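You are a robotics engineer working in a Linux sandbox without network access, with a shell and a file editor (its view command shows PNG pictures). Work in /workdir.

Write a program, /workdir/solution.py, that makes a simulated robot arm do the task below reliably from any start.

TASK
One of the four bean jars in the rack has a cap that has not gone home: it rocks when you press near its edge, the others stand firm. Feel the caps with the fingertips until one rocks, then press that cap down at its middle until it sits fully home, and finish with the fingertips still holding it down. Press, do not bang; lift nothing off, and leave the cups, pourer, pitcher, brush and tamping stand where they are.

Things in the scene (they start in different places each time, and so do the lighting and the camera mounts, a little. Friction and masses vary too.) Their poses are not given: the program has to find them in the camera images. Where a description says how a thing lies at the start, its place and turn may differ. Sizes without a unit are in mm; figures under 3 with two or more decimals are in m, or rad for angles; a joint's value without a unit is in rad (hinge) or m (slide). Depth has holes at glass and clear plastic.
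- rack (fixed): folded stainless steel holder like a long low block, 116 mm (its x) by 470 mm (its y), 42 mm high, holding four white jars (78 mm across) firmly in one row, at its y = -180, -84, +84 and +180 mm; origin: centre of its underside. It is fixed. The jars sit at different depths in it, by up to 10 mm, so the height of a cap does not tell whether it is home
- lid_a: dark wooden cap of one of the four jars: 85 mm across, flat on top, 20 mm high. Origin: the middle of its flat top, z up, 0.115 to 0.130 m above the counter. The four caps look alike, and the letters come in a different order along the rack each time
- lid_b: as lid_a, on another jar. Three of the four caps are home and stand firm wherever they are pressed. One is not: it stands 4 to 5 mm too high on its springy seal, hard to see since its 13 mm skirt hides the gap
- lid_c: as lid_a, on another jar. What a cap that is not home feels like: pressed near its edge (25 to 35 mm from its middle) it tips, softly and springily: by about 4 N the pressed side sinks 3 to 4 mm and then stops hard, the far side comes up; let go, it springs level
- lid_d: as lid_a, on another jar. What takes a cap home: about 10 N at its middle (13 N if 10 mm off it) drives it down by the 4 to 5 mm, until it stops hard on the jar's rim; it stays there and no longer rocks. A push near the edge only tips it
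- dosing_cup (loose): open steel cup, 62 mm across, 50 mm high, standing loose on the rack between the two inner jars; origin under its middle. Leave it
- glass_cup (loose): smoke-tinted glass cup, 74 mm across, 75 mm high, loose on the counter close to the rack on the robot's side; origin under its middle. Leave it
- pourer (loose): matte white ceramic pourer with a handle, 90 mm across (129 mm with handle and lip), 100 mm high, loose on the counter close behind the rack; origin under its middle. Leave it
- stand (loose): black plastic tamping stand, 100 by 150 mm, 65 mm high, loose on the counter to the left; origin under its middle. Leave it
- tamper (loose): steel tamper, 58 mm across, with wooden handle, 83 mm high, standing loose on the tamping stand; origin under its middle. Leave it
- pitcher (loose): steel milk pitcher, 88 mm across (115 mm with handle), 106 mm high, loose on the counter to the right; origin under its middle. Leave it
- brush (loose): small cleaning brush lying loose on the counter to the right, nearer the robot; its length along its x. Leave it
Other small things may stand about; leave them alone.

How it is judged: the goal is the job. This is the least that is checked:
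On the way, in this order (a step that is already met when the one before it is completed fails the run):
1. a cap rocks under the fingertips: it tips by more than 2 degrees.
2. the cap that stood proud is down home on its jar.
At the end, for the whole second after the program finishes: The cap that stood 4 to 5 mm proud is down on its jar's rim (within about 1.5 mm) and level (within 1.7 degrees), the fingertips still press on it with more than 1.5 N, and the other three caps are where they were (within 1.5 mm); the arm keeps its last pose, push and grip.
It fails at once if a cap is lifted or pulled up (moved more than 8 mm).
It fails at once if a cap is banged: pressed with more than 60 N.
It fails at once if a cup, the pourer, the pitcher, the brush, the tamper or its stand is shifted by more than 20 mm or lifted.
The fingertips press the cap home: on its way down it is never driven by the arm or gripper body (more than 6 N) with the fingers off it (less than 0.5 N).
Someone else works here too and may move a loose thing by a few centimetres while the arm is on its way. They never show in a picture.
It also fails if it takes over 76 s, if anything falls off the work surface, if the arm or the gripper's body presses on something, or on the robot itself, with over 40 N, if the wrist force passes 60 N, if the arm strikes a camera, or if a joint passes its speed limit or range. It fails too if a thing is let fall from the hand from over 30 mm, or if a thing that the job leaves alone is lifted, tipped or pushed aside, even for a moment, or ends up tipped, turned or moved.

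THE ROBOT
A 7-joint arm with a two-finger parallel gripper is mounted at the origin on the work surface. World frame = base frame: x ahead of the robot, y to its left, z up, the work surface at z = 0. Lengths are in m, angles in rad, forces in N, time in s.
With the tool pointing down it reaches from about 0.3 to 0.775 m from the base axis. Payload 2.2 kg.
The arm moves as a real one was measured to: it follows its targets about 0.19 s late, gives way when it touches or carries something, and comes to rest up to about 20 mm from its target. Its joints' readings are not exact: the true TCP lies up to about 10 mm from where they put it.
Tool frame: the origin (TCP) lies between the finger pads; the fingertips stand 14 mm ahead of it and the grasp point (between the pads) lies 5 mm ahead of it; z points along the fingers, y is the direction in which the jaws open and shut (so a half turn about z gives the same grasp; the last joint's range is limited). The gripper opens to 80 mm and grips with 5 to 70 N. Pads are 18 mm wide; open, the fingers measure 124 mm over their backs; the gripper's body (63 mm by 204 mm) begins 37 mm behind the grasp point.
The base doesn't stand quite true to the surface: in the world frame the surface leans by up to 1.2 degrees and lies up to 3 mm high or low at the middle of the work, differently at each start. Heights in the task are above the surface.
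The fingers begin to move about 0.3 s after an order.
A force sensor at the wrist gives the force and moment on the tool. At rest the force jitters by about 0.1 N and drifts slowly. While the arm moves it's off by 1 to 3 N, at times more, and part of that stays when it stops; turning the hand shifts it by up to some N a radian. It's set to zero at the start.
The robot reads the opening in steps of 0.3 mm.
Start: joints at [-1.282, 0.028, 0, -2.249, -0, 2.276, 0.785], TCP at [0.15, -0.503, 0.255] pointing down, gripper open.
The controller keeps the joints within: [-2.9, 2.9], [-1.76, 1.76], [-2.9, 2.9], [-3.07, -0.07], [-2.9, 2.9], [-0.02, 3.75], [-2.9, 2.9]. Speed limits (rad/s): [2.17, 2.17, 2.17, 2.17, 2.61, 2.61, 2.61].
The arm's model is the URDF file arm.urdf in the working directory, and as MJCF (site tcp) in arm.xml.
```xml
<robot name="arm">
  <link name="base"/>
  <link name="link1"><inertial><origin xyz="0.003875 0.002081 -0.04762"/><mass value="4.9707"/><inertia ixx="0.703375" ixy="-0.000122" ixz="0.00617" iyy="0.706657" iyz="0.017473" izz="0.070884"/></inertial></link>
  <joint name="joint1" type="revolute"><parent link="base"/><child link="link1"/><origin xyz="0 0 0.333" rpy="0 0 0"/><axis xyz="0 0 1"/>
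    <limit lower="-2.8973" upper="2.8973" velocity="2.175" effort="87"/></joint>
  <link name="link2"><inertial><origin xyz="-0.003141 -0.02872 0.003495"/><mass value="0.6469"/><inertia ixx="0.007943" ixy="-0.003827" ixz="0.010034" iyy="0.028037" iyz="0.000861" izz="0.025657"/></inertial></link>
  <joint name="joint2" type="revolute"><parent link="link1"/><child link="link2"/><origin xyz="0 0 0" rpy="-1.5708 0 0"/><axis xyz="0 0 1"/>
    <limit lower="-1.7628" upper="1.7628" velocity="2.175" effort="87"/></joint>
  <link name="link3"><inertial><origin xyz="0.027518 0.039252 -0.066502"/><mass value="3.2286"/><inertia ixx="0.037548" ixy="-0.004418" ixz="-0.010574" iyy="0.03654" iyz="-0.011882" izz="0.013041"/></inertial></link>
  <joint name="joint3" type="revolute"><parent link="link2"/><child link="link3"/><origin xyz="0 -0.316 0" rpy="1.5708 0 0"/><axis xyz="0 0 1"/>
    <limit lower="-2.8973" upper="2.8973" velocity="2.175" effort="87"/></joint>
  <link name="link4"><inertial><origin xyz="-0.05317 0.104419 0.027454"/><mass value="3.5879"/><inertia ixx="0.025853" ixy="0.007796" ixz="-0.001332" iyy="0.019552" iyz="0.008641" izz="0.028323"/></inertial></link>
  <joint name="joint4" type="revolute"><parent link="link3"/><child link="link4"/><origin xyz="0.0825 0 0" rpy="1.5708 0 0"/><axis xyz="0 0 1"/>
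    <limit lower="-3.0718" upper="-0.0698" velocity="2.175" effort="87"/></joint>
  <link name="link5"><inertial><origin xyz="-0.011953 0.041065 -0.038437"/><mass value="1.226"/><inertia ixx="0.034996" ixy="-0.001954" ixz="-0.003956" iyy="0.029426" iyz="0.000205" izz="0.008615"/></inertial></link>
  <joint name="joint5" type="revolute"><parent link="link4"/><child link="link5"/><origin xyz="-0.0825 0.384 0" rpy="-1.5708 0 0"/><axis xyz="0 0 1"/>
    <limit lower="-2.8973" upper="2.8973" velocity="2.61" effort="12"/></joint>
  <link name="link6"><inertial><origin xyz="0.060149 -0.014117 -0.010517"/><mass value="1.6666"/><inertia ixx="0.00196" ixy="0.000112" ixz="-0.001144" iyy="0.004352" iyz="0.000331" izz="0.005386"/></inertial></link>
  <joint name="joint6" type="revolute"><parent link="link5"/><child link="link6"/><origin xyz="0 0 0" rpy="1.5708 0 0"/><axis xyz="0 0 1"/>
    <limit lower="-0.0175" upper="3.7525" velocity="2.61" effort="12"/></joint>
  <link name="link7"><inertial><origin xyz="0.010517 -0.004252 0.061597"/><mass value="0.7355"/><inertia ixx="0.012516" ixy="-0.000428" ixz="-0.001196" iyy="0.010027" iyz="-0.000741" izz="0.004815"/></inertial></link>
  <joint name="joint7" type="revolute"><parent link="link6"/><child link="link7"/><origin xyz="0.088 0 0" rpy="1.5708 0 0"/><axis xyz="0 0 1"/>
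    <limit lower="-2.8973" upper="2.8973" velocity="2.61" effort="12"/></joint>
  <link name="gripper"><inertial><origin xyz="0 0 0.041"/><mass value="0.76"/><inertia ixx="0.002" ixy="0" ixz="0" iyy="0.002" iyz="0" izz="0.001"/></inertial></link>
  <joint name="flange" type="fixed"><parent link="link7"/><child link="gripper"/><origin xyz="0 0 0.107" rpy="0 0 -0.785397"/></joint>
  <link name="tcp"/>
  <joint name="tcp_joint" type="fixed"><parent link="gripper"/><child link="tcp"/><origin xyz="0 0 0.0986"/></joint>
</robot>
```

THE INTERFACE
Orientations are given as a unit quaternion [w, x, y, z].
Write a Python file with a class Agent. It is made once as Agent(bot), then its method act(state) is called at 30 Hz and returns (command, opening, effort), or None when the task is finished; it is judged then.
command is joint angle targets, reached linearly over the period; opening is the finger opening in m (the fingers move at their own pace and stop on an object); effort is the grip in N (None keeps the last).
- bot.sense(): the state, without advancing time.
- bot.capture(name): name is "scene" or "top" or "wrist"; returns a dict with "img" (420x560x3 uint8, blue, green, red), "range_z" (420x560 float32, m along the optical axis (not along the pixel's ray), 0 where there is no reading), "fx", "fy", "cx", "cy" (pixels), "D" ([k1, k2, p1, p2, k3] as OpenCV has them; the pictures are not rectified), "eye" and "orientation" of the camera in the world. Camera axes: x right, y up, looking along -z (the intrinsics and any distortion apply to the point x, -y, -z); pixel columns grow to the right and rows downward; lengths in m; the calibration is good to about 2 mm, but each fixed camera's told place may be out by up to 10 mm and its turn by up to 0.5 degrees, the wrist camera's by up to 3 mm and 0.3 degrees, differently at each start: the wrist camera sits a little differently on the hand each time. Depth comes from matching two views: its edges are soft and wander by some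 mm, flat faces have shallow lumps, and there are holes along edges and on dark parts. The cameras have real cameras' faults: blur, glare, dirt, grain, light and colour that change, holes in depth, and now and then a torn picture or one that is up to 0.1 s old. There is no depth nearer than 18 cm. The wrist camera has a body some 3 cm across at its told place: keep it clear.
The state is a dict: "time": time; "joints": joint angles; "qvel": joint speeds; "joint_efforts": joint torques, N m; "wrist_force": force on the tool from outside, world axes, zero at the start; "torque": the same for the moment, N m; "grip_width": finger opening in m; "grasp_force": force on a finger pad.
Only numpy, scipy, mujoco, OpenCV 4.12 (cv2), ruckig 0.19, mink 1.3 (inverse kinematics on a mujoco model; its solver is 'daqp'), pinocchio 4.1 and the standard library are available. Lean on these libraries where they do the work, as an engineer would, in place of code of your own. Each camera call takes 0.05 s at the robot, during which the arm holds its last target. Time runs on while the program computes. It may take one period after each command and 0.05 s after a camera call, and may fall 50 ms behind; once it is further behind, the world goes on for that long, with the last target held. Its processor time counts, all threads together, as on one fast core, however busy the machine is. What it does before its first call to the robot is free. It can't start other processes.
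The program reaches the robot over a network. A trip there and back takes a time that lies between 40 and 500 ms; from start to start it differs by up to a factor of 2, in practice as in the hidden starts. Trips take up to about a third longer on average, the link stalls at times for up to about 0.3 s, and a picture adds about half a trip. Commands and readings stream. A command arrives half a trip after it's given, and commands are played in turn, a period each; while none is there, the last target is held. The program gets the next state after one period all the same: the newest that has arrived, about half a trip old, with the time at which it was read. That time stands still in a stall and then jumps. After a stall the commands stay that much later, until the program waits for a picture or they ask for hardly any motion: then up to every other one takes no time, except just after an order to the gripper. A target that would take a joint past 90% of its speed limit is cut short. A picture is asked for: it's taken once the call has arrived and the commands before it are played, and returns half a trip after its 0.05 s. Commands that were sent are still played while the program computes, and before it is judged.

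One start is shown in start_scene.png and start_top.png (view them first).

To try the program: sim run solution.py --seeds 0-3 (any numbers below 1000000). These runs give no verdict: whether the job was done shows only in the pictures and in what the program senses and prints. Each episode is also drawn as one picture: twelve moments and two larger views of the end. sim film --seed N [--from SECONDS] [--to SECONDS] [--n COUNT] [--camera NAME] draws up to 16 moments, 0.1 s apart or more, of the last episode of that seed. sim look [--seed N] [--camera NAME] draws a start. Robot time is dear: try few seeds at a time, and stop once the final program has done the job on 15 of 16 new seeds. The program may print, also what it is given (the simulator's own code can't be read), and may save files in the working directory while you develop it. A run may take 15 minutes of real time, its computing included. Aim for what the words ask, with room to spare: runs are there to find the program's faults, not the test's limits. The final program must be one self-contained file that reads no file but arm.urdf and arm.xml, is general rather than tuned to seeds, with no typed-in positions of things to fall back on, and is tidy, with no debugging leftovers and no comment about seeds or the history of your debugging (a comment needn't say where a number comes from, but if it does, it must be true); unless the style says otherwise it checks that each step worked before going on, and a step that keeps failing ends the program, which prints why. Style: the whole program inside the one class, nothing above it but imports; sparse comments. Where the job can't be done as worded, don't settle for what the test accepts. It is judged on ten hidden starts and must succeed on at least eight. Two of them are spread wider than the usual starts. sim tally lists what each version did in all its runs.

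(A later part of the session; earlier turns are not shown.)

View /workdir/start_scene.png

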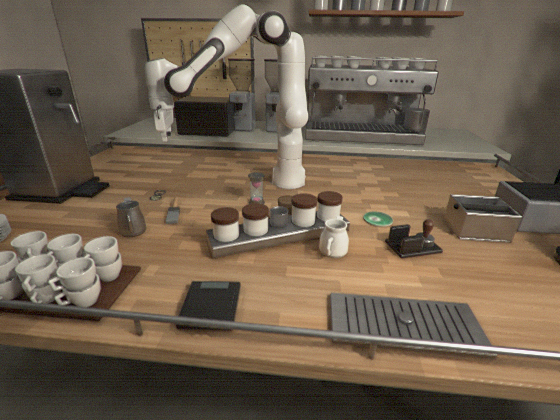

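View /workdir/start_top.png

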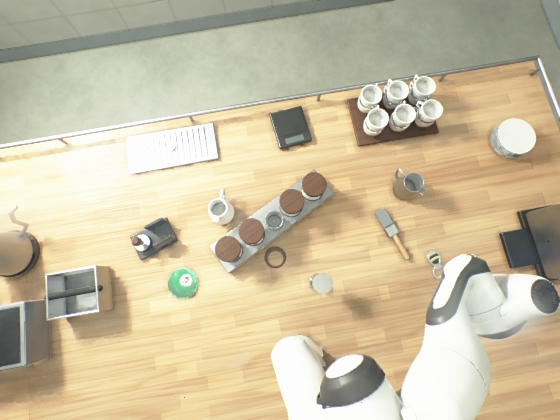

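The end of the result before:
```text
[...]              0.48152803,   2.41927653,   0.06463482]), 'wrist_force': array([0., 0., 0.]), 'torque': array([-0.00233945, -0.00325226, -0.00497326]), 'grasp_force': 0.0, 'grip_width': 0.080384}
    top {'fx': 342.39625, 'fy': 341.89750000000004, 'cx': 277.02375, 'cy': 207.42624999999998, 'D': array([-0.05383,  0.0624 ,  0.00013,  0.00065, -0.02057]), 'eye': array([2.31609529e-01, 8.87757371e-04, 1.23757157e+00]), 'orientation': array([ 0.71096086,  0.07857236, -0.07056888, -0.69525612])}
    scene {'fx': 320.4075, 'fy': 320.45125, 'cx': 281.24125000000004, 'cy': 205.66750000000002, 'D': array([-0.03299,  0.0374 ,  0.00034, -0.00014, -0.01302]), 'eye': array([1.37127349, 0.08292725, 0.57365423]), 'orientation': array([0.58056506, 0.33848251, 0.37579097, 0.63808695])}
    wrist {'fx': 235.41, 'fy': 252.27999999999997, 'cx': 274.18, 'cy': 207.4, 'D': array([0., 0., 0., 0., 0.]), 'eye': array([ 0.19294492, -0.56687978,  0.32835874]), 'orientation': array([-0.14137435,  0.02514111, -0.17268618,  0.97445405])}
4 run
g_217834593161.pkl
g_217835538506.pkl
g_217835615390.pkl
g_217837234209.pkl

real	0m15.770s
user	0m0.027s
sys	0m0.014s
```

```bash
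cd /workdir; cat > dev/util.py <<'E'
import numpy as np, cv2
from scipy.spatial.transform import Rotation as Rot
def cloud(c):
    h,w=c['range_z'].shape
    uv=np.stack(np.meshgrid(np.arange(w),np.arange(h)),-1).reshape(-1,1,2).astype(np.float32)
    K=np.array([[c['fx'],0,c['cx']],[0,c['fy'],c['cy']],[0,0,1]])
    n=cv2.undistortPoints(uv,K,np.array(c['D'])).reshape(h,w,2)
    R=Rot.from_quat(c['orientation'],scalar_first=True).as_matrix()
    rays=np.dstack([n[...,0],-n[...,1],-np.ones((h,w))])@R.T
    return c['eye']+rays*c['range_z'][...,None], c['range_z']>0, rays
def hm(c,lo=-.02,hi=.22):
    P,ok,_=cloud(c)
    z=cv2.applyColorMap(np.uint8(np.clip((P[...,2]-lo)/(hi-lo),0,1)*255),cv2.COLORMAP_TURBO);z[~ok]=0
    return z
E
cat > dev/v1.py <<'E'
import sys;sys.path.insert(0,'dev')
from util import *
import pickle,glob,mujoco
rows=[]
for f in sorted(glob.glob('data/g_*'))[:4]:
    d=pickle.load(open(f,'rb'))
    rows.append(np.hstack([d['top'][0]['img'],hm(d['top'][0]),hm(d['scene'][0])]))
cv2.imwrite('m.png',np.vstack(rows))
m=mujoco.MjModel.from_xml_path('arm.xml');D=mujoco.MjData(m);D.qpos[:]=d['st']['joints'];mujoco.mj_forward(m,D)
R=D.site_xmat[0].reshape(3,3);p=D.site_xpos[0];print(p,R)
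c=d['wrist'][0];print(R.T@(c['eye']-p),R.T@Rot.from_quat(c['orientation'],scalar_first=True).as_matrix())
E
python dev/v1.py
```

View /workdir/m.png

```text
[ 0.14941568 -0.50288537  0.25184708] [[ 2.84785005e-01 -9.58590129e-01 -1.56996719e-03]
 [-9.58575349e-01 -2.84789333e-01  5.32316772e-03]
 [-5.54984594e-03 -1.10265021e-05 -9.99984599e-01]]
[ 0.07331655 -0.02349877 -0.07690901] [[-6.07046219e-04  9.40981357e-01  3.38457852e-01]
 [ 9.99999800e-01  6.31652290e-04  3.74435652e-05]
 [-1.78553980e-04  3.38457807e-01 -9.40981552e-01]]
```

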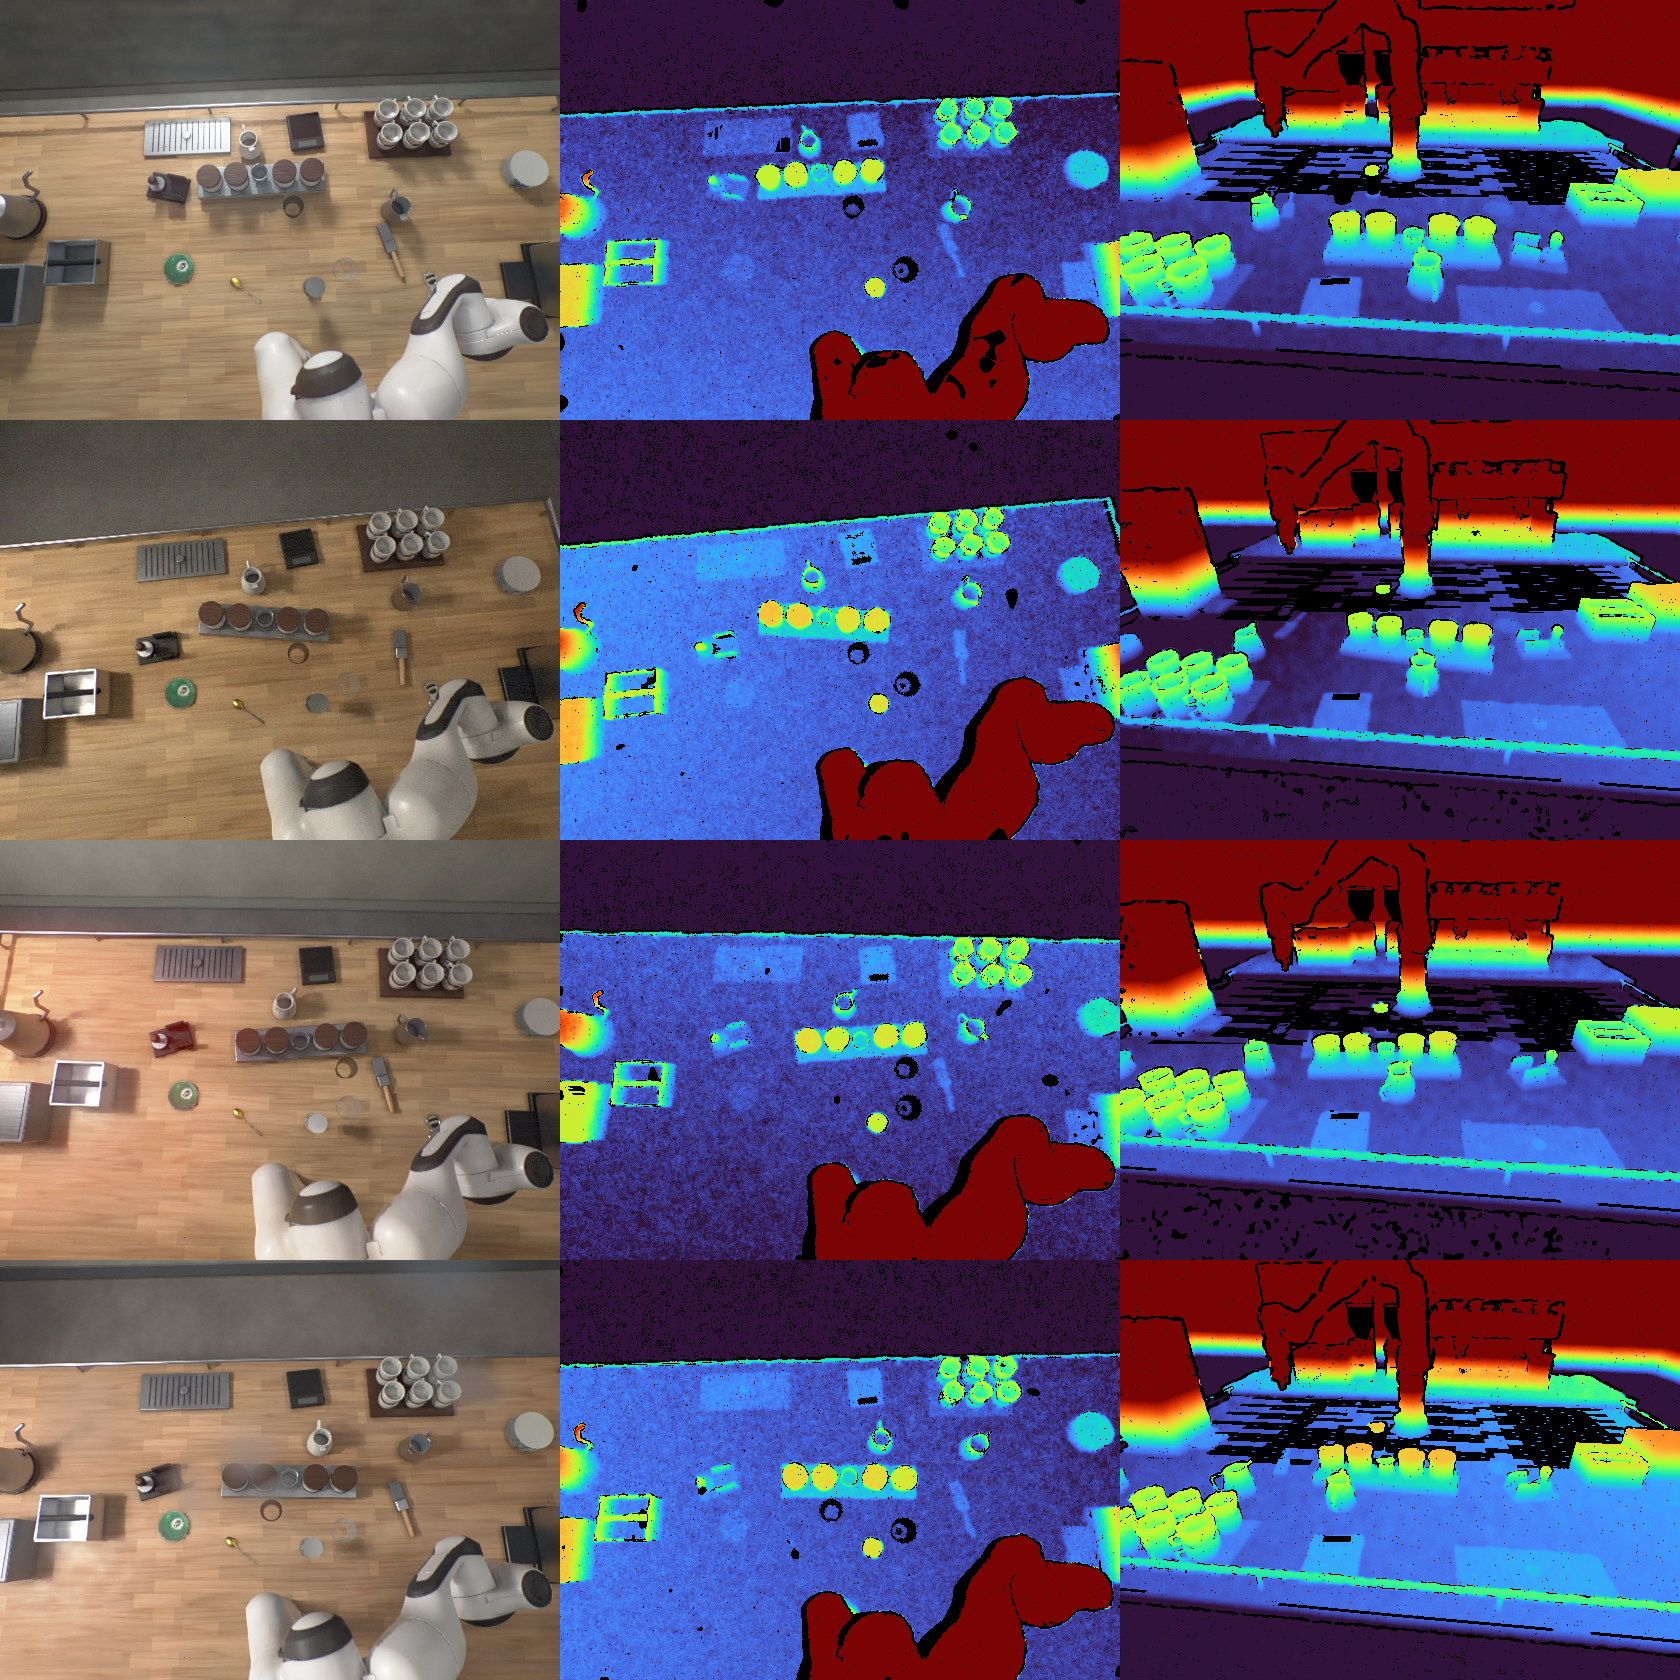

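```bash
cd /workdir; cat > dev/explore.py <<'E'
import itertools, pickle, time
import cv2, mink, mujoco, numpy as np, ruckig
from scipy import ndimage
from scipy.spatial.transform import Rotation

class Agent:
    DT=1/30
    ROW=np.array([-.18,-.084,.084,.18])
    def __init__(self, bot):
        self.bot=bot
        self.model=mujoco.MjModel.from_xml_path('arm.xml')
        self.data=mujoco.MjData(self.model)
        self.config=mink.Configuration(self.model)
        self.reach=mink.FrameTask('tcp','site',1.0,0.5,lm_damping=1e-3)
        self.posture=mink.PostureTask(self.model,cost=np.array([0,0,.05,0,0,0,0]))
        self.posture.set_target(np.zeros(7))
        self.limits=[mink.ConfigurationLimit(self.model)]
        self.job=self.run(); self.log=[]; self.pics=[]; self.tag=''
    def act(self,state):
        self.state=state
        self.data.qpos[:]=state['joints']; mujoco.mj_kinematics(self.model,self.data)
        self.R=self.data.site_xmat[0].reshape(3,3).copy()
        self.tip=self.data.site_xpos[0]+.014*self.R[:,2]
        self.force=np.array(state['wrist_force'])
        try: next(self.job)
        except StopIteration:
            pickle.dump((self.log,self.pics),open('/workdir/data/e_%d.pkl'%(time.time_ns()//1000%10**12),'wb'))
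            return None
        R=Rotation.from_euler('xz',[np.pi,self.aim[3]]).as_matrix()
        self.reach.set_target(mink.SE3.from_rotation_and_translation(mink.SO3.from_matrix(R),self.aim[:3]-.014*R[:,2]))
        for _ in range(2):
            self.config.integrate_inplace(mink.solve_ik(self.config,[self.reach,self.posture],self.DT,'daqp',damping=1e-6,limits=self.limits),self.DT)
        self.log.append(dict(state,tip=self.tip,R=self.R,aim=self.aim.copy(),q=self.config.q.copy(),tag=self.tag))
        return self.config.q.copy(),0.0,20.0
    def glide(self,goal,v=.3,a=.8):
        otg=ruckig.Ruckig(4,self.DT); i=ruckig.InputParameter(4); o=ruckig.OutputParameter(4)
        i.current_position=list(self.aim); i.target_position=list(goal)
        i.max_velocity=[v]*3+[1.0]; i.max_acceleration=[a]*3+[2.5]; i.max_jerk=[5*a]*3+[12]
        i.synchronization=ruckig.Synchronization.Phase
        while True:
            r=otg.update(i,o); self.aim=np.array(o.new_position); o.pass_to_input(i)
            yield
            if r!=ruckig.Result.Working: return
    def wait(self,t):
        for _ in range(round(t/self.DT)): yield
    def snap(self,n):
        c=self.bot.capture(n); self.pics.append((n,self.tag,self.bot.sense(),c)); return c
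    def cloud(self,c):
        v,u=np.nonzero(c['range_z']>0)
        K=np.array([[c['fx'],0,c['cx']],[0,c['fy'],c['cy']],[0,0,1]])
        n=cv2.undistortPoints(np.c_[u,v].astype(np.float32)[:,None],K,np.array(c['D']))[:,0]
        rays=np.c_[n[:,0],-n[:,1],-np.ones(len(n))]*c['range_z'][v,u][:,None]
        return c['eye']+Rotation.from_quat(c['orientation'],scalar_first=True).apply(rays)
    def find(self,c):
        P=self.cloud(c); P=P[(P[:,0]>.2)&(P[:,0]<.9)&(abs(P[:,1])<.6)]
        A=np.c_[P[:,:2],np.ones(len(P))]; h=P[:,2]
        pl=np.array([0,0,np.median(h)])
        for tol in (.03,.015,.008):
            k=abs(h-A@pl)<tol; pl=np.linalg.lstsq(A[k],h[k],rcond=None)[0]
        T=P[abs(h-A@pl-.1225)<.02]
        g=np.zeros((140,240)); ij=((T[:,:2]-[.2,-.6])/.005).astype(int); g[ij[:,0],ij[:,1]]=1
        r=np.hypot(*np.mgrid[-12:13,-12:13])*.005
        din=r<.038; ring=(r>.05)&(r<.06)
        s=cv2.filter2D(g,-1,din/din.sum()-ring/ring.sum())
        pk=np.argwhere((s==ndimage.maximum_filter(s,9))&(s>.5))
        xy=(pk+.5)*.005+[.2,-.6]
        best=None
        for a,b in itertools.combinations(xy,2):
            if abs(np.linalg.norm(a-b)-.36)>.025: continue
            d=(b-a)/np.linalg.norm(b-a); d*=np.sign(d[1]); c4=(a+b)/2+self.ROW[:,None]*d
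            e=np.linalg.norm(c4[:,None]-xy,axis=2).min(1).max()
            if best is None or e<best[0]: best=(e,c4,d)
        print(pl,best)
        c4=best[1]
        z=[np.median(T[np.linalg.norm(T[:,:2]-p,axis=1)<.025,2]) for p in c4]
        return np.c_[c4,z],best[2]
    def push(self,fmax,v):
        f0=self.force[2]; z0=self.aim[2]
        while self.force[2]-f0<fmax and z0-self.aim[2]<.08:
            self.aim[2]-=v*self.DT; yield
    def run(self):
        self.config.update(self.state['joints'])
        self.aim=np.r_[self.tip,np.arctan2(self.R[1,0],self.R[0,0])]
        caps,d=self.find(self.snap('top')); print(caps)
        yaw=np.arctan2(-d[0],d[1]); n=np.array([d[1],-d[0],0]); mid=caps.mean(0)
        self.tag='view'
        yield from self.glide(np.r_[mid+[0,0,.16]-.04*n,yaw],.4,1.)
        yield from self.wait(1.0)
        self.snap('wrist'); yield
        self.snap('wrist'); yield
        for i,c in enumerate(caps):
            p=c-.03*n
            self.tag=f'to{i}'
            yield from self.glide(np.r_[p+[0,0,.035],yaw])
            yield from self.wait(.8)
            self.tag=f'fix{i}'
            for _ in range(45):
                self.aim[:3]+=(p+[0,0,.025]-self.tip)*1.5*self.DT; yield
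            yield from self.wait(.4)
            self.snap('wrist'); yield
            a=self.aim.copy()
            self.tag=f'push{i}'
            yield from self.push(7,.015)
            self.tag=f'hold{i}'
            yield from self.wait(.6)
            self.snap('wrist'); yield
            self.tag=f'up{i}'
            yield from self.glide(a+[0,0,.01,0],.05)
E
sim run dev/explore.py --seeds 0-1; ls data pics
```

```text
seed 0: ran (38.64 s, 0.12 s of it while the program computed)
  peaks (forces smoothed over 0.04 s; joint_speed as a share of its limit): {'wrist_N': 12.64, 'joint_speed': 0.5}
  printed:
    [0.00163572 0.01372258 0.00221593] (np.float64(0.006386980635697943), array([[ 0.45265176, -0.22473039],
           [ 0.45790415, -0.12887418],
           [ 0.46709585,  0.03887418],
           [ 0.47234824,  0.13473039]]), array([0.05471245, 0.99850215]))
    [[ 0.45265176 -0.22473039  0.11777464]
     [ 0.45790415 -0.12887418  0.12789378]
     [ 0.46709585  0.03887418  0.12479335]
     [ 0.47234824  0.13473039  0.12718641]]
seed 1: ran (40.98 s, 0.12 s of it while the program computed)
  peaks (forces smoothed over 0.04 s; joint_speed as a share of its limit): {'wrist_N': 9.88, 'joint_speed': 0.54}
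  printed:
    [-0.01266519  0.00763763  0.002969  ] (np.float64(0.005420228737764676), array([[ 0.61749976, -0.11248264],
           [ 0.61616655, -0.0164919 ],
           [ 0.61383345,  0.1514919 ],
           [ 0.61250024,  0.24748264]]), array([-0.01388755,  0.99990356]))
    [[ 0.61749976 -0.11248264  0.11673549]
     [ 0.61616655 -0.0164919   0.1149556 ]
     [ 0.61383345  0.1514919   0.1164432 ]
     [ 0.61250024  0.24748264  0.11202123]]
seed 0 drawn, picture: /workdir/pics/film_6_0.png
seed 1 drawn, picture: /workdir/pics/film_6_1.png
2 run
data:
e_217980810715.pkl
e_217983910424.pkl
g_217834593161.pkl
g_217835538506.pkl
g_217835615390.pkl
g_217837234209.pkl

pics:
film_6_0.png
film_6_1.png
look_1.png
look_2.png
look_3.png
look_4.png
look_5.png
look_6.png
look_7.png
```

```bash
cd /workdir; cat >> dev/util.py <<'E'
def plot(series,w=560,h=300,title='',xl=None,yl=None):
    im=np.full((h,w,3),255,np.uint8)
    X=np.concatenate([s[0] for s in series]);Y=np.concatenate([s[1] for s in series])
    x0,x1=xl or (X.min(),X.max()+1e-9);y0,y1=yl or (Y.min(),Y.max()+1e-9)
    f=lambda x,y:np.c_[45+(np.asarray(x)-x0)/(x1-x0)*(w-55),h-20-(np.asarray(y)-y0)/(y1-y0)*(h-40)].astype(np.int32)
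    def ticks(a,b):
        s=10**np.floor(np.log10((b-a)/4));s*=[k for k in(1,2,5,10) if (b-a)/(s*k)<=10][0]
        return np.arange(np.ceil(a/s)*s,b,s)
    for t in ticks(x0,x1):
        p=f([t,t],[y0,y1]);cv2.polylines(im,[p],0,(220,)*3);cv2.putText(im,'%g'%round(t,5),(int(p[0,0])-10,h-5),0,.35,0)
    for t in ticks(y0,y1):
        p=f([x0,x1],[t,t]);cv2.polylines(im,[p],0,(220,)*3);cv2.putText(im,'%g'%round(t,5),(2,int(p[0,1])),0,.35,0)
    for s,c in zip(series,[(0,0,220),(0,160,0),(220,0,0),(0,150,220),(200,0,200),(0,0,0),(200,200,0),(120,120,120)]*3):
        cv2.polylines(im,[f(s[0],s[1])],0,c,1,cv2.LINE_AA)
    cv2.putText(im,title,(50,14),0,.45,0)
    return im
E
cat > dev/v2.py <<'E'
import sys;sys.path.insert(0,'dev')
from util import *
import pickle,glob
rows=[];pr=[]
for f in sorted(glob.glob('data/e_*'))[-2:]:
    log,pics=pickle.load(open(f,'rb'))
    g=lambda k:np.array([l[k] for l in log])
    t,tip,aim,F,tag=g('time'),g('tip')*1e3,g('aim')*1e3,g('wrist_force'),g('tag')
    rows.append(np.hstack([plot([(t,(tip-aim[:,:3])[:,i]) for i in range(3)],840,title='tip-aim',yl=(-25,25)),plot([(t,F[:,i]) for i in range(3)],840,title='F')]))
    r=[];r2=[]
    for i in range(4):
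        k=np.isin(tag,[f'push{i}',f'hold{i}',f'up{i}'])
        r.append(plot([(tip[k,2],F[k,2])],420,title='F vs z'))
        r2.append(plot([(t[k],tip[k,j]-tip[k,j][0]) for j in range(3)]+[(t[k],F[k,2]),(t[k],aim[k,2]-aim[k,2][0])],420))
    rows+= [np.hstack(r),np.hstack(r2)]
    w=[p[3] for p in pics if p[0]=='wrist']
    pr+=[np.hstack([w[0]['img'],hm(w[0],.0,.15),w[2]['img']]),np.hstack([w[3]['img'],w[5]['img'],w[7]['img']])]
cv2.imwrite('m.png',np.vstack(rows));cv2.imwrite('m2.png',np.vstack(pr))
E
python dev/v2.py
```

View /workdir/m.png

View /workdir/m2.png

View /workdir/pics/film_6_0.png

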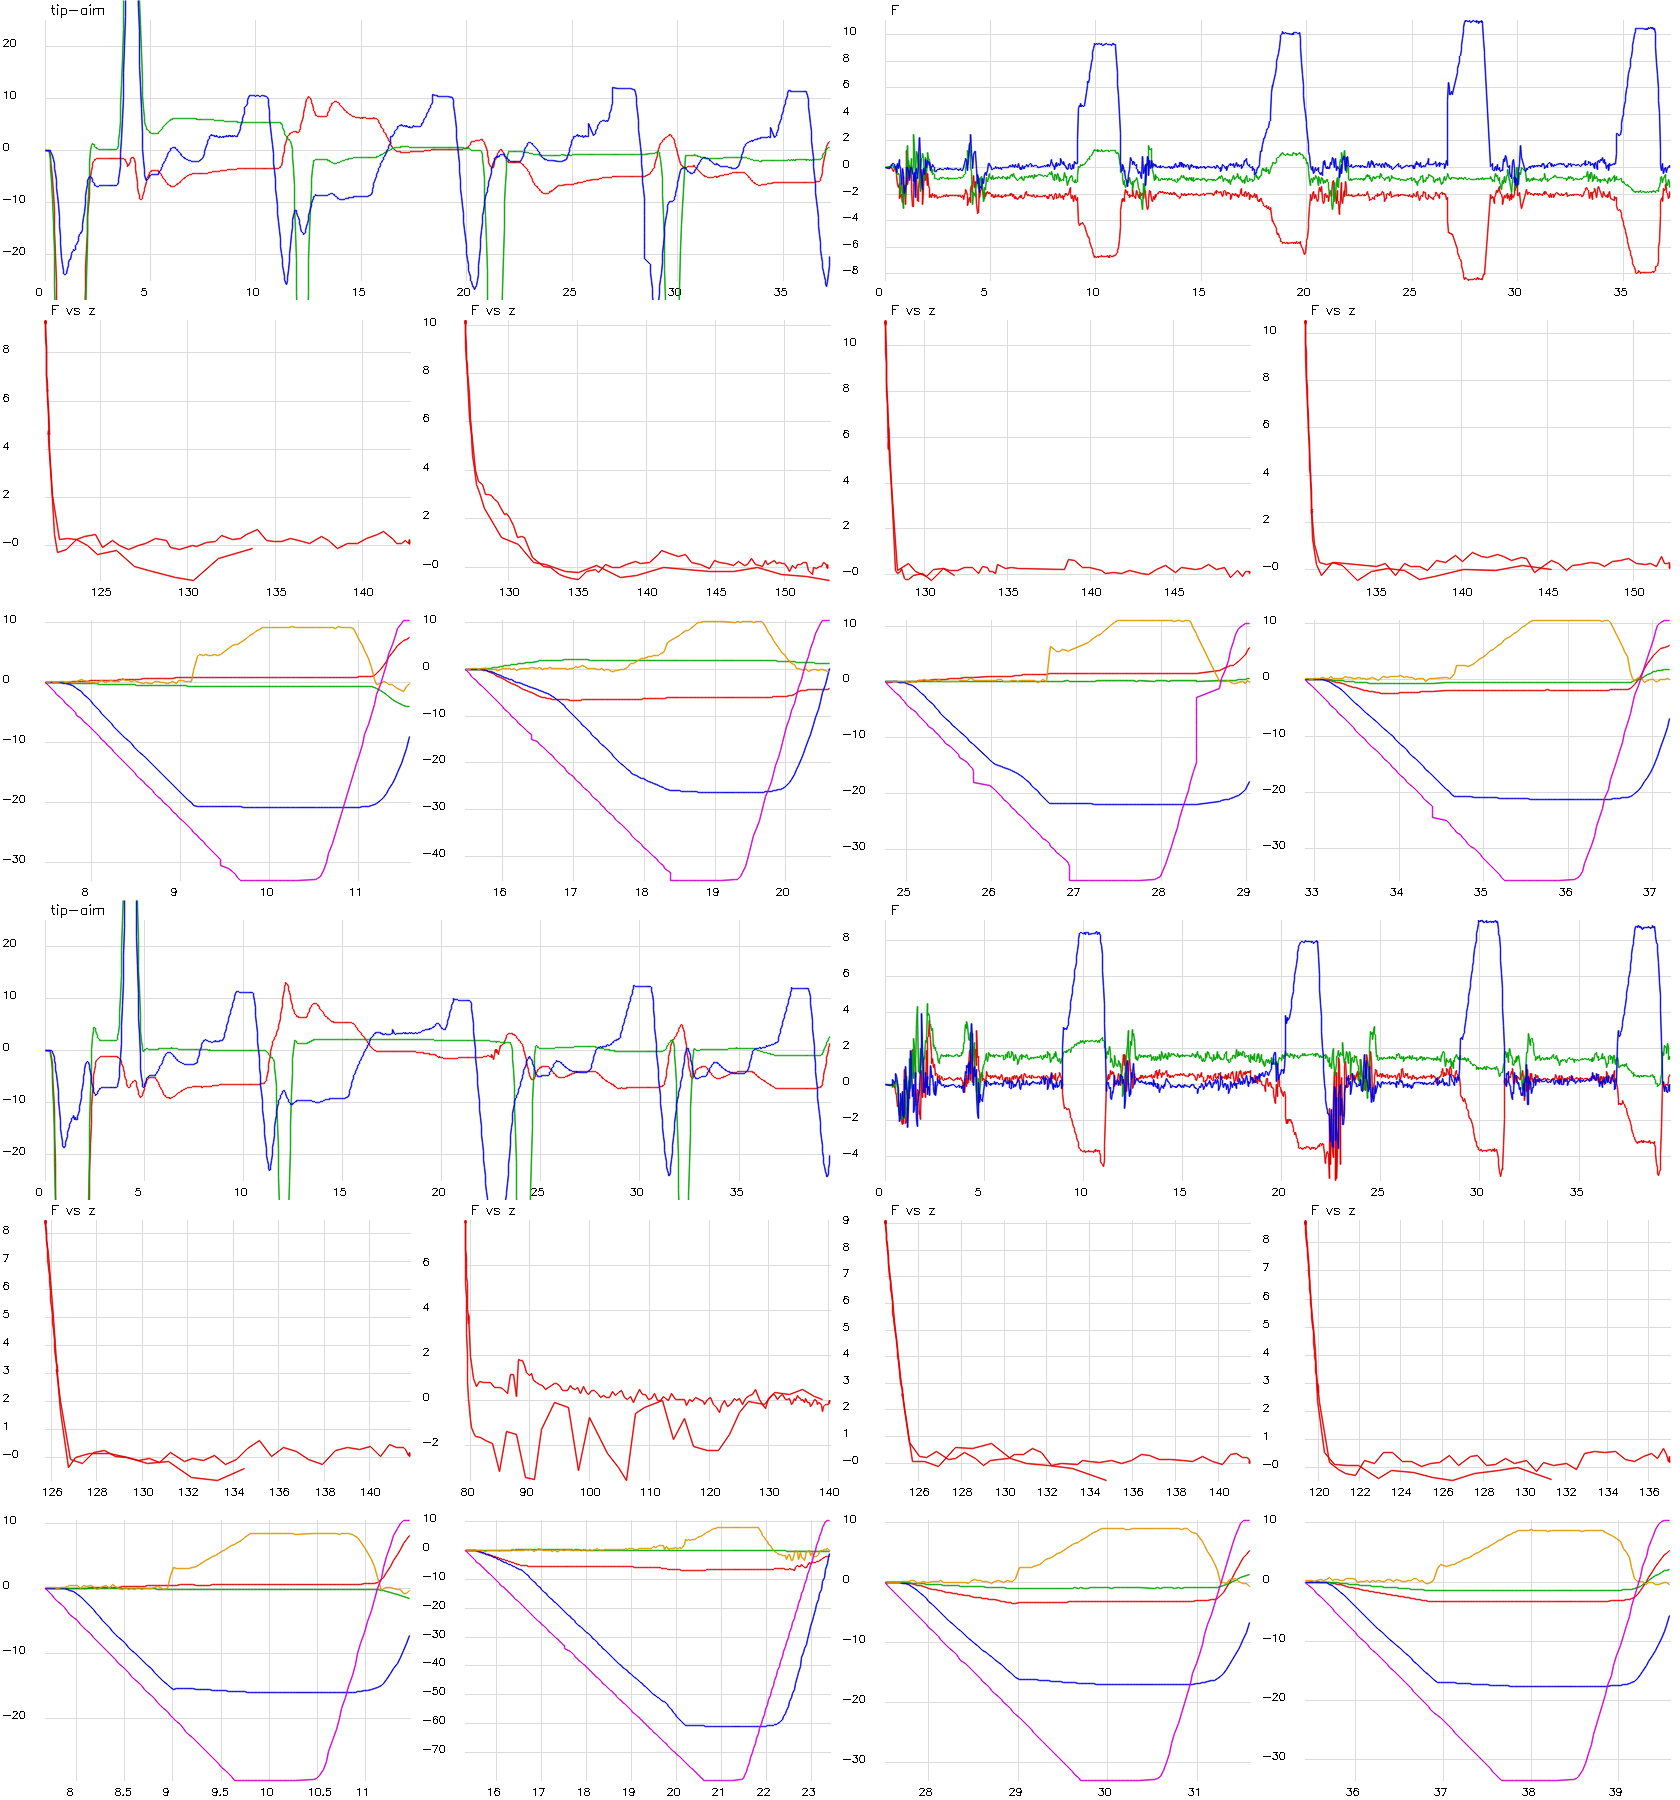

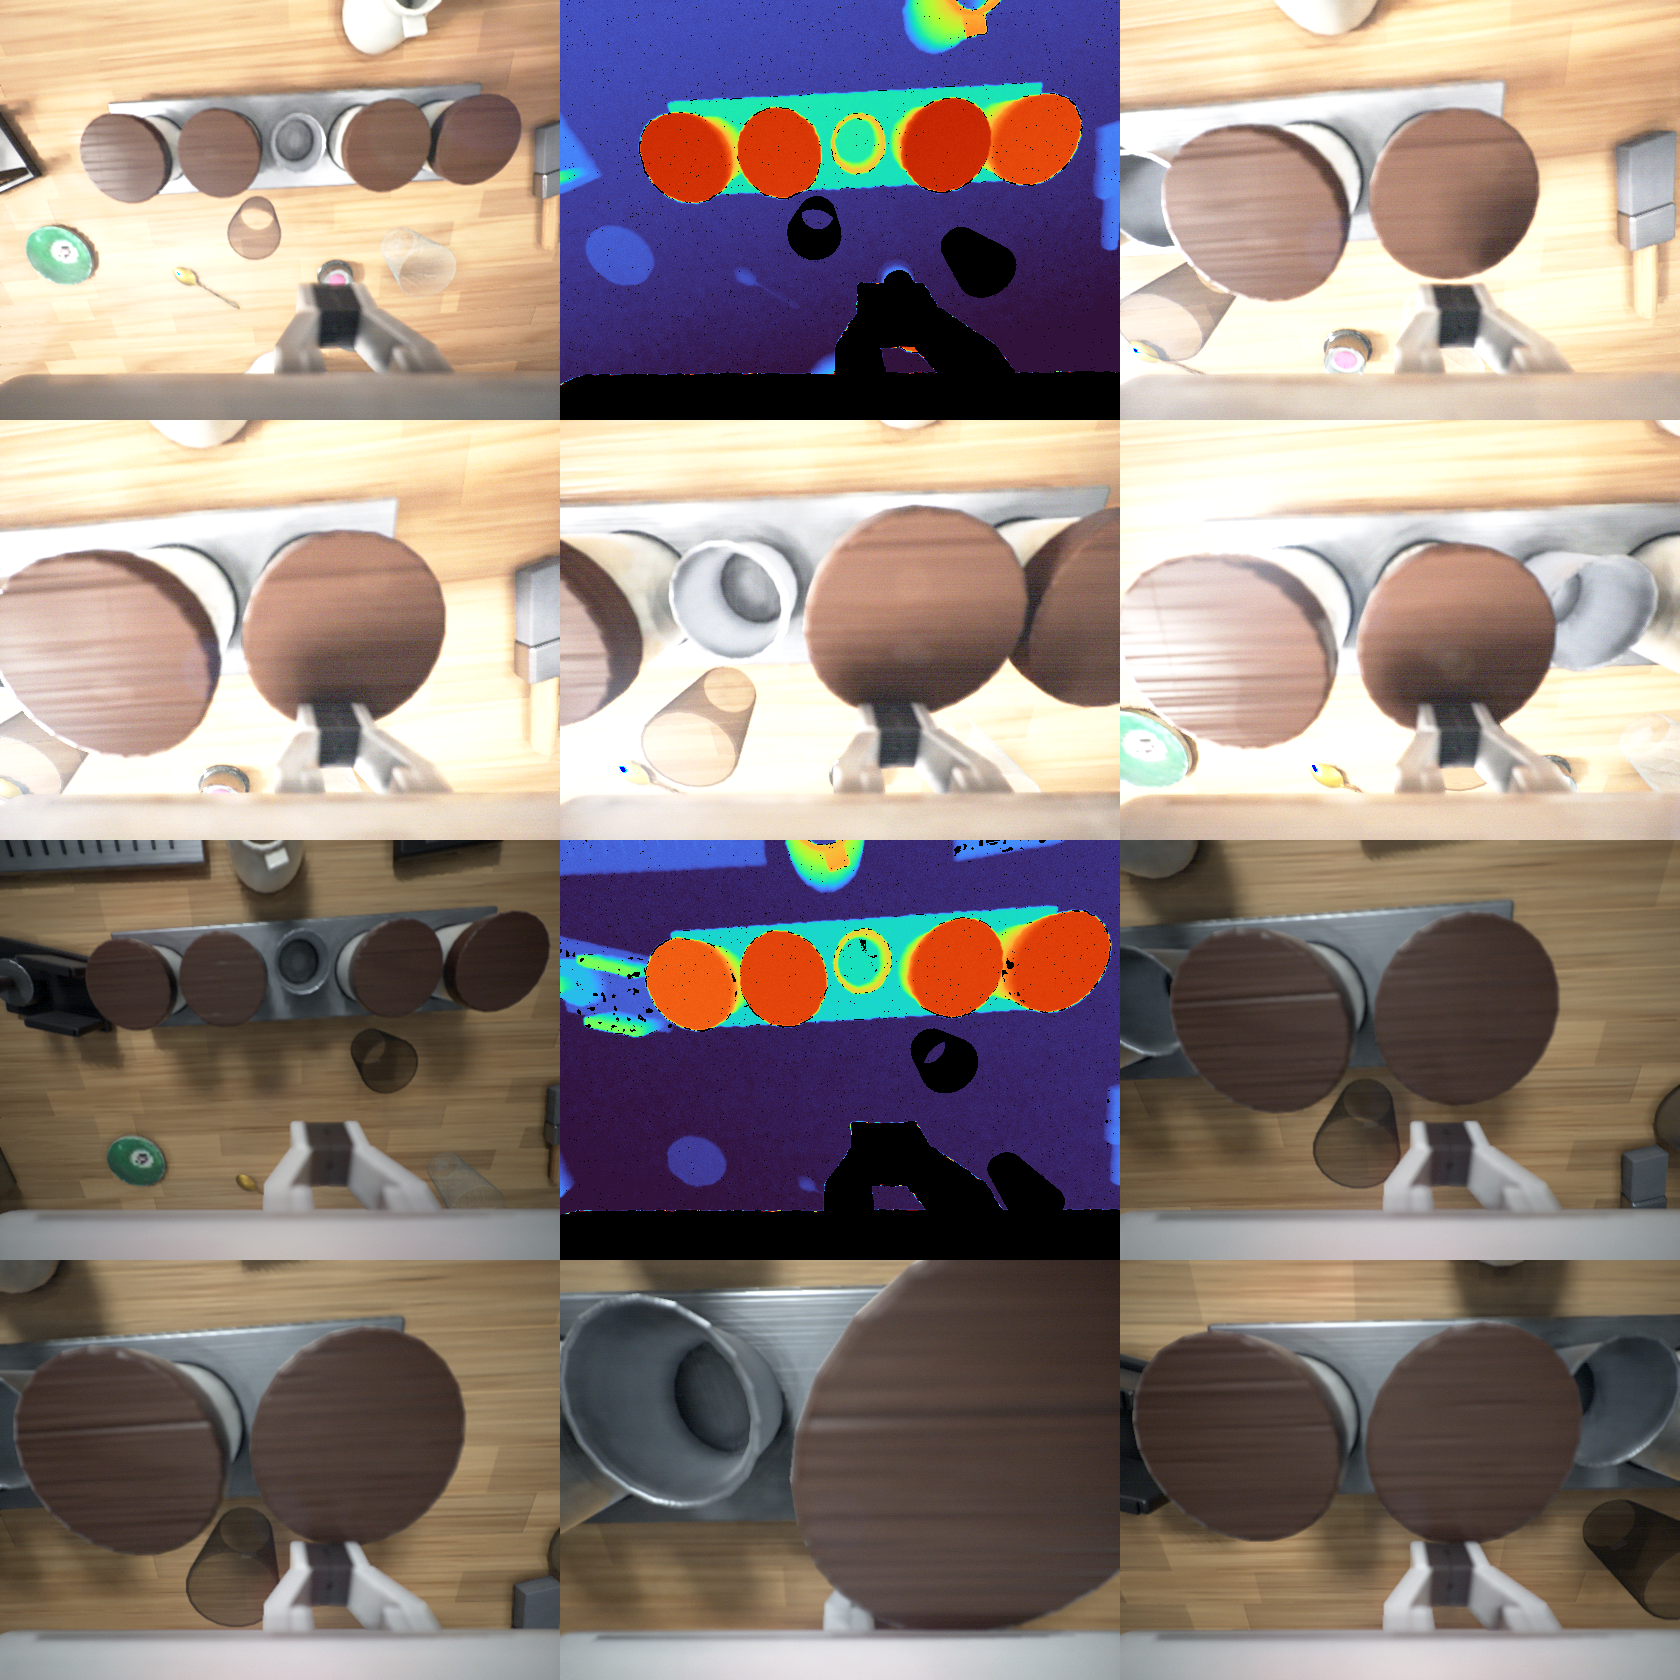

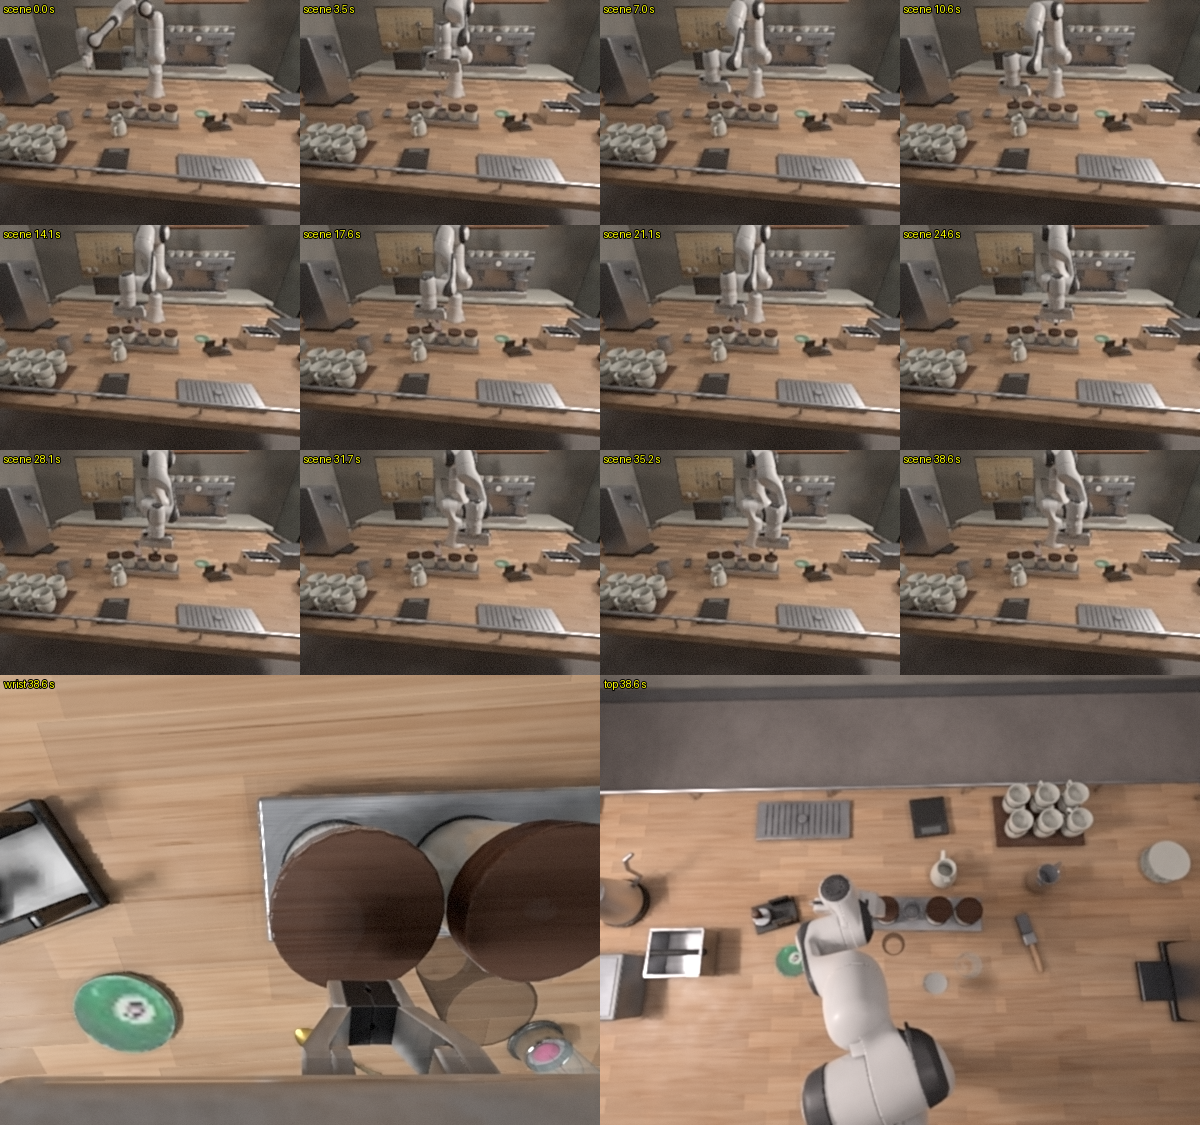

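```bash
cd /workdir; cat > dev/v3.py <<'E'
import sys;sys.path.insert(0,'dev')
from util import *
import pickle,glob
from explore import Agent
from scipy.optimize import least_squares
np.set_printoptions(precision=4,suppress=True)
A=Agent(None);pr=[]
def proj(c,P):
    X=Rot.from_quat(c['orientation'],scalar_first=True).inv().apply(P-c['eye'])
    return np.c_[c['cx']+c['fx']*X[:,0]/-X[:,2],c['cy']+c['fy']*X[:,1]/X[:,2]]
for f in sorted(glob.glob('data/e_*'))[-2:]:
    log,pics=pickle.load(open(f,'rb'))
    caps,d=A.find(pics[0][3]);print(caps)
    for k in (1,2):
        c=pics[k][3];P=A.cloud(c);out=[]
        for cap in caps:
            r=np.linalg.norm(P[:,:2]-cap[:2],axis=1)
            xy=cap[:2]
            for it in range(4):
                r=np.linalg.norm(P[:,:2]-xy,axis=1)
                z=np.median(P[r<.02,2]); T=P[(r<.05)&(abs(P[:,2]-z)<.004)]
                H=cv2.convexHull(T[:,:2].astype(np.float32));M=cv2.moments(H*1000)
                xy=np.array([M['m10'],M['m01']])/M['m00']/1000
            out.append([*xy,z,np.sqrt(M['m00']/np.pi)/1000])
        out=np.array(out);print(out,np.linalg.norm(np.diff(out[:,:2],axis=0),axis=1))
    ims=[]
    for i in range(4):
        _,_,st,c=pics[4+2*i]
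        l=[l for l in log if l['tag']==f'hold{i}'][-1];l0=[l for l in log if l['tag']==f'push{i}'][0]
        F=l['wrist_force']-l0['wrist_force'];M=l['torque']-l0['torque']
        print(i,'tip-cap',(l['tip']-out[i,:3])*1e3,'tilt',np.degrees(l['R'][:2,2]),'F',F,'M',M)
        im=c['img'].copy();a=np.linspace(0,6.283,60)
        cv2.polylines(im,[proj(c,out[i,:3]+.0425*np.c_[np.cos(a),np.sin(a),0*a]).round().astype(np.int32)],1,(0,255,0))
        cv2.polylines(im,[proj(c,l['tip']+np.array([[.009,.008,0],[.009,-.008,0],[-.009,-.008,0],[-.009,.008,0]])@l['R'].T).round().astype(np.int32)],1,(0,0,255))
        ims.append(im[40:360,160:560])
    pr.append(np.hstack(ims))
cv2.imwrite('m.png',np.vstack(pr))
E
python dev/v3.py
```

View /workdir/m.png

```text
[0.0016 0.0137 0.0022] (np.float64(0.006386980635697943), array([[ 0.4527, -0.2247],
       [ 0.4579, -0.1289],
       [ 0.4671,  0.0389],
       [ 0.4723,  0.1347]]), array([0.0547, 0.9985]))
[[ 0.4527 -0.2247  0.1178]
 [ 0.4579 -0.1289  0.1279]
 [ 0.4671  0.0389  0.1248]
 [ 0.4723  0.1347  0.1272]]
[[ 0.4645 -0.2256  0.1249  0.0437]
 [ 0.4653 -0.1335  0.1343  0.0416]
 [ 0.467   0.0339  0.1293  0.0411]
 [ 0.4677  0.1293  0.1321  0.0418]] [0.0921 0.1674 0.0954]
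[[ 0.4644 -0.2264  0.1249  0.0429]
 [ 0.4652 -0.1337  0.1343  0.0416]
 [ 0.4669  0.0339  0.1292  0.0411]
 [ 0.4679  0.1293  0.132   0.0418]] [0.0927 0.1676 0.0954]
0 tip-cap [-40.1857   3.4473  -3.0639] tilt [-0.6198  0.22  ] F [-4.5722  1.8292  9.1756] M [ 0.4312  1.0232 -0.0217]
1 tip-cap [-43.5744   8.4664  -7.4809] tilt [-0.2458  0.073 ] F [-3.7145  1.8914 10.103 ] M [ 0.403   0.7835 -0.0193]
2 tip-cap [-28.4414   6.6601  -1.6284] tilt [-0.6503 -0.053 ] F [-6.2653  0.0615 10.8232] M [0.0529 1.423  0.0342]
3 tip-cap [-27.276    6.5717  -1.0657] tilt [-0.6702 -0.1929] F [-5.8725 -0.9011 10.2482] M [-0.1578  1.279   0.0376]
[-0.0127  0.0076  0.003 ] (np.float64(0.005420228737764676), array([[ 0.6175, -0.1125],
       [ 0.6162, -0.0165],
       [ 0.6138,  0.1515],
       [ 0.6125,  0.2475]]), array([-0.0139,  0.9999]))
[[ 0.6175 -0.1125  0.1167]
 [ 0.6162 -0.0165  0.115 ]
 [ 0.6138  0.1515  0.1164]
 [ 0.6125  0.2475  0.112 ]]
[[ 0.6414 -0.1211  0.1276  0.0424]
 [ 0.637  -0.0252  0.1265  0.0417]
 [ 0.629   0.1423  0.1259  0.0412]
 [ 0.6244  0.2376  0.1198  0.0416]] [0.096  0.1677 0.0954]
[[ 0.6414 -0.1212  0.1276  0.0425]
 [ 0.6369 -0.0252  0.1265  0.0418]
 [ 0.629   0.1424  0.1258  0.0413]
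 [ 0.6246  0.2376  0.1198  0.0417]] [0.0961 0.1678 0.0953]
0 tip-cap [-53.2092   7.9909  -1.8755] tilt [-0.7502 -0.0862] F [-4.1012  0.9008  8.2384] M [ 0.1598  0.905  -0.0361]
1 tip-cap [-58.0145   8.3662 -47.3621] tilt [-0.5391 -0.1051] F [-3.8498 -0.0116  8.0532] M [-0.3139  0.6729  0.036 ]
2 tip-cap [-48.1967   7.9604  -1.3665] tilt [-0.6514 -0.2053] F [-4.1481 -0.4371  8.8982] M [-0.1514  0.8935 -0.0198]
3 tip-cap [-45.2573   8.1769  -0.4574] tilt [-0.6198 -0.3754] F [-3.4819 -0.9171  8.413 ] M [-0.2303  0.7839 -0.0061]
```

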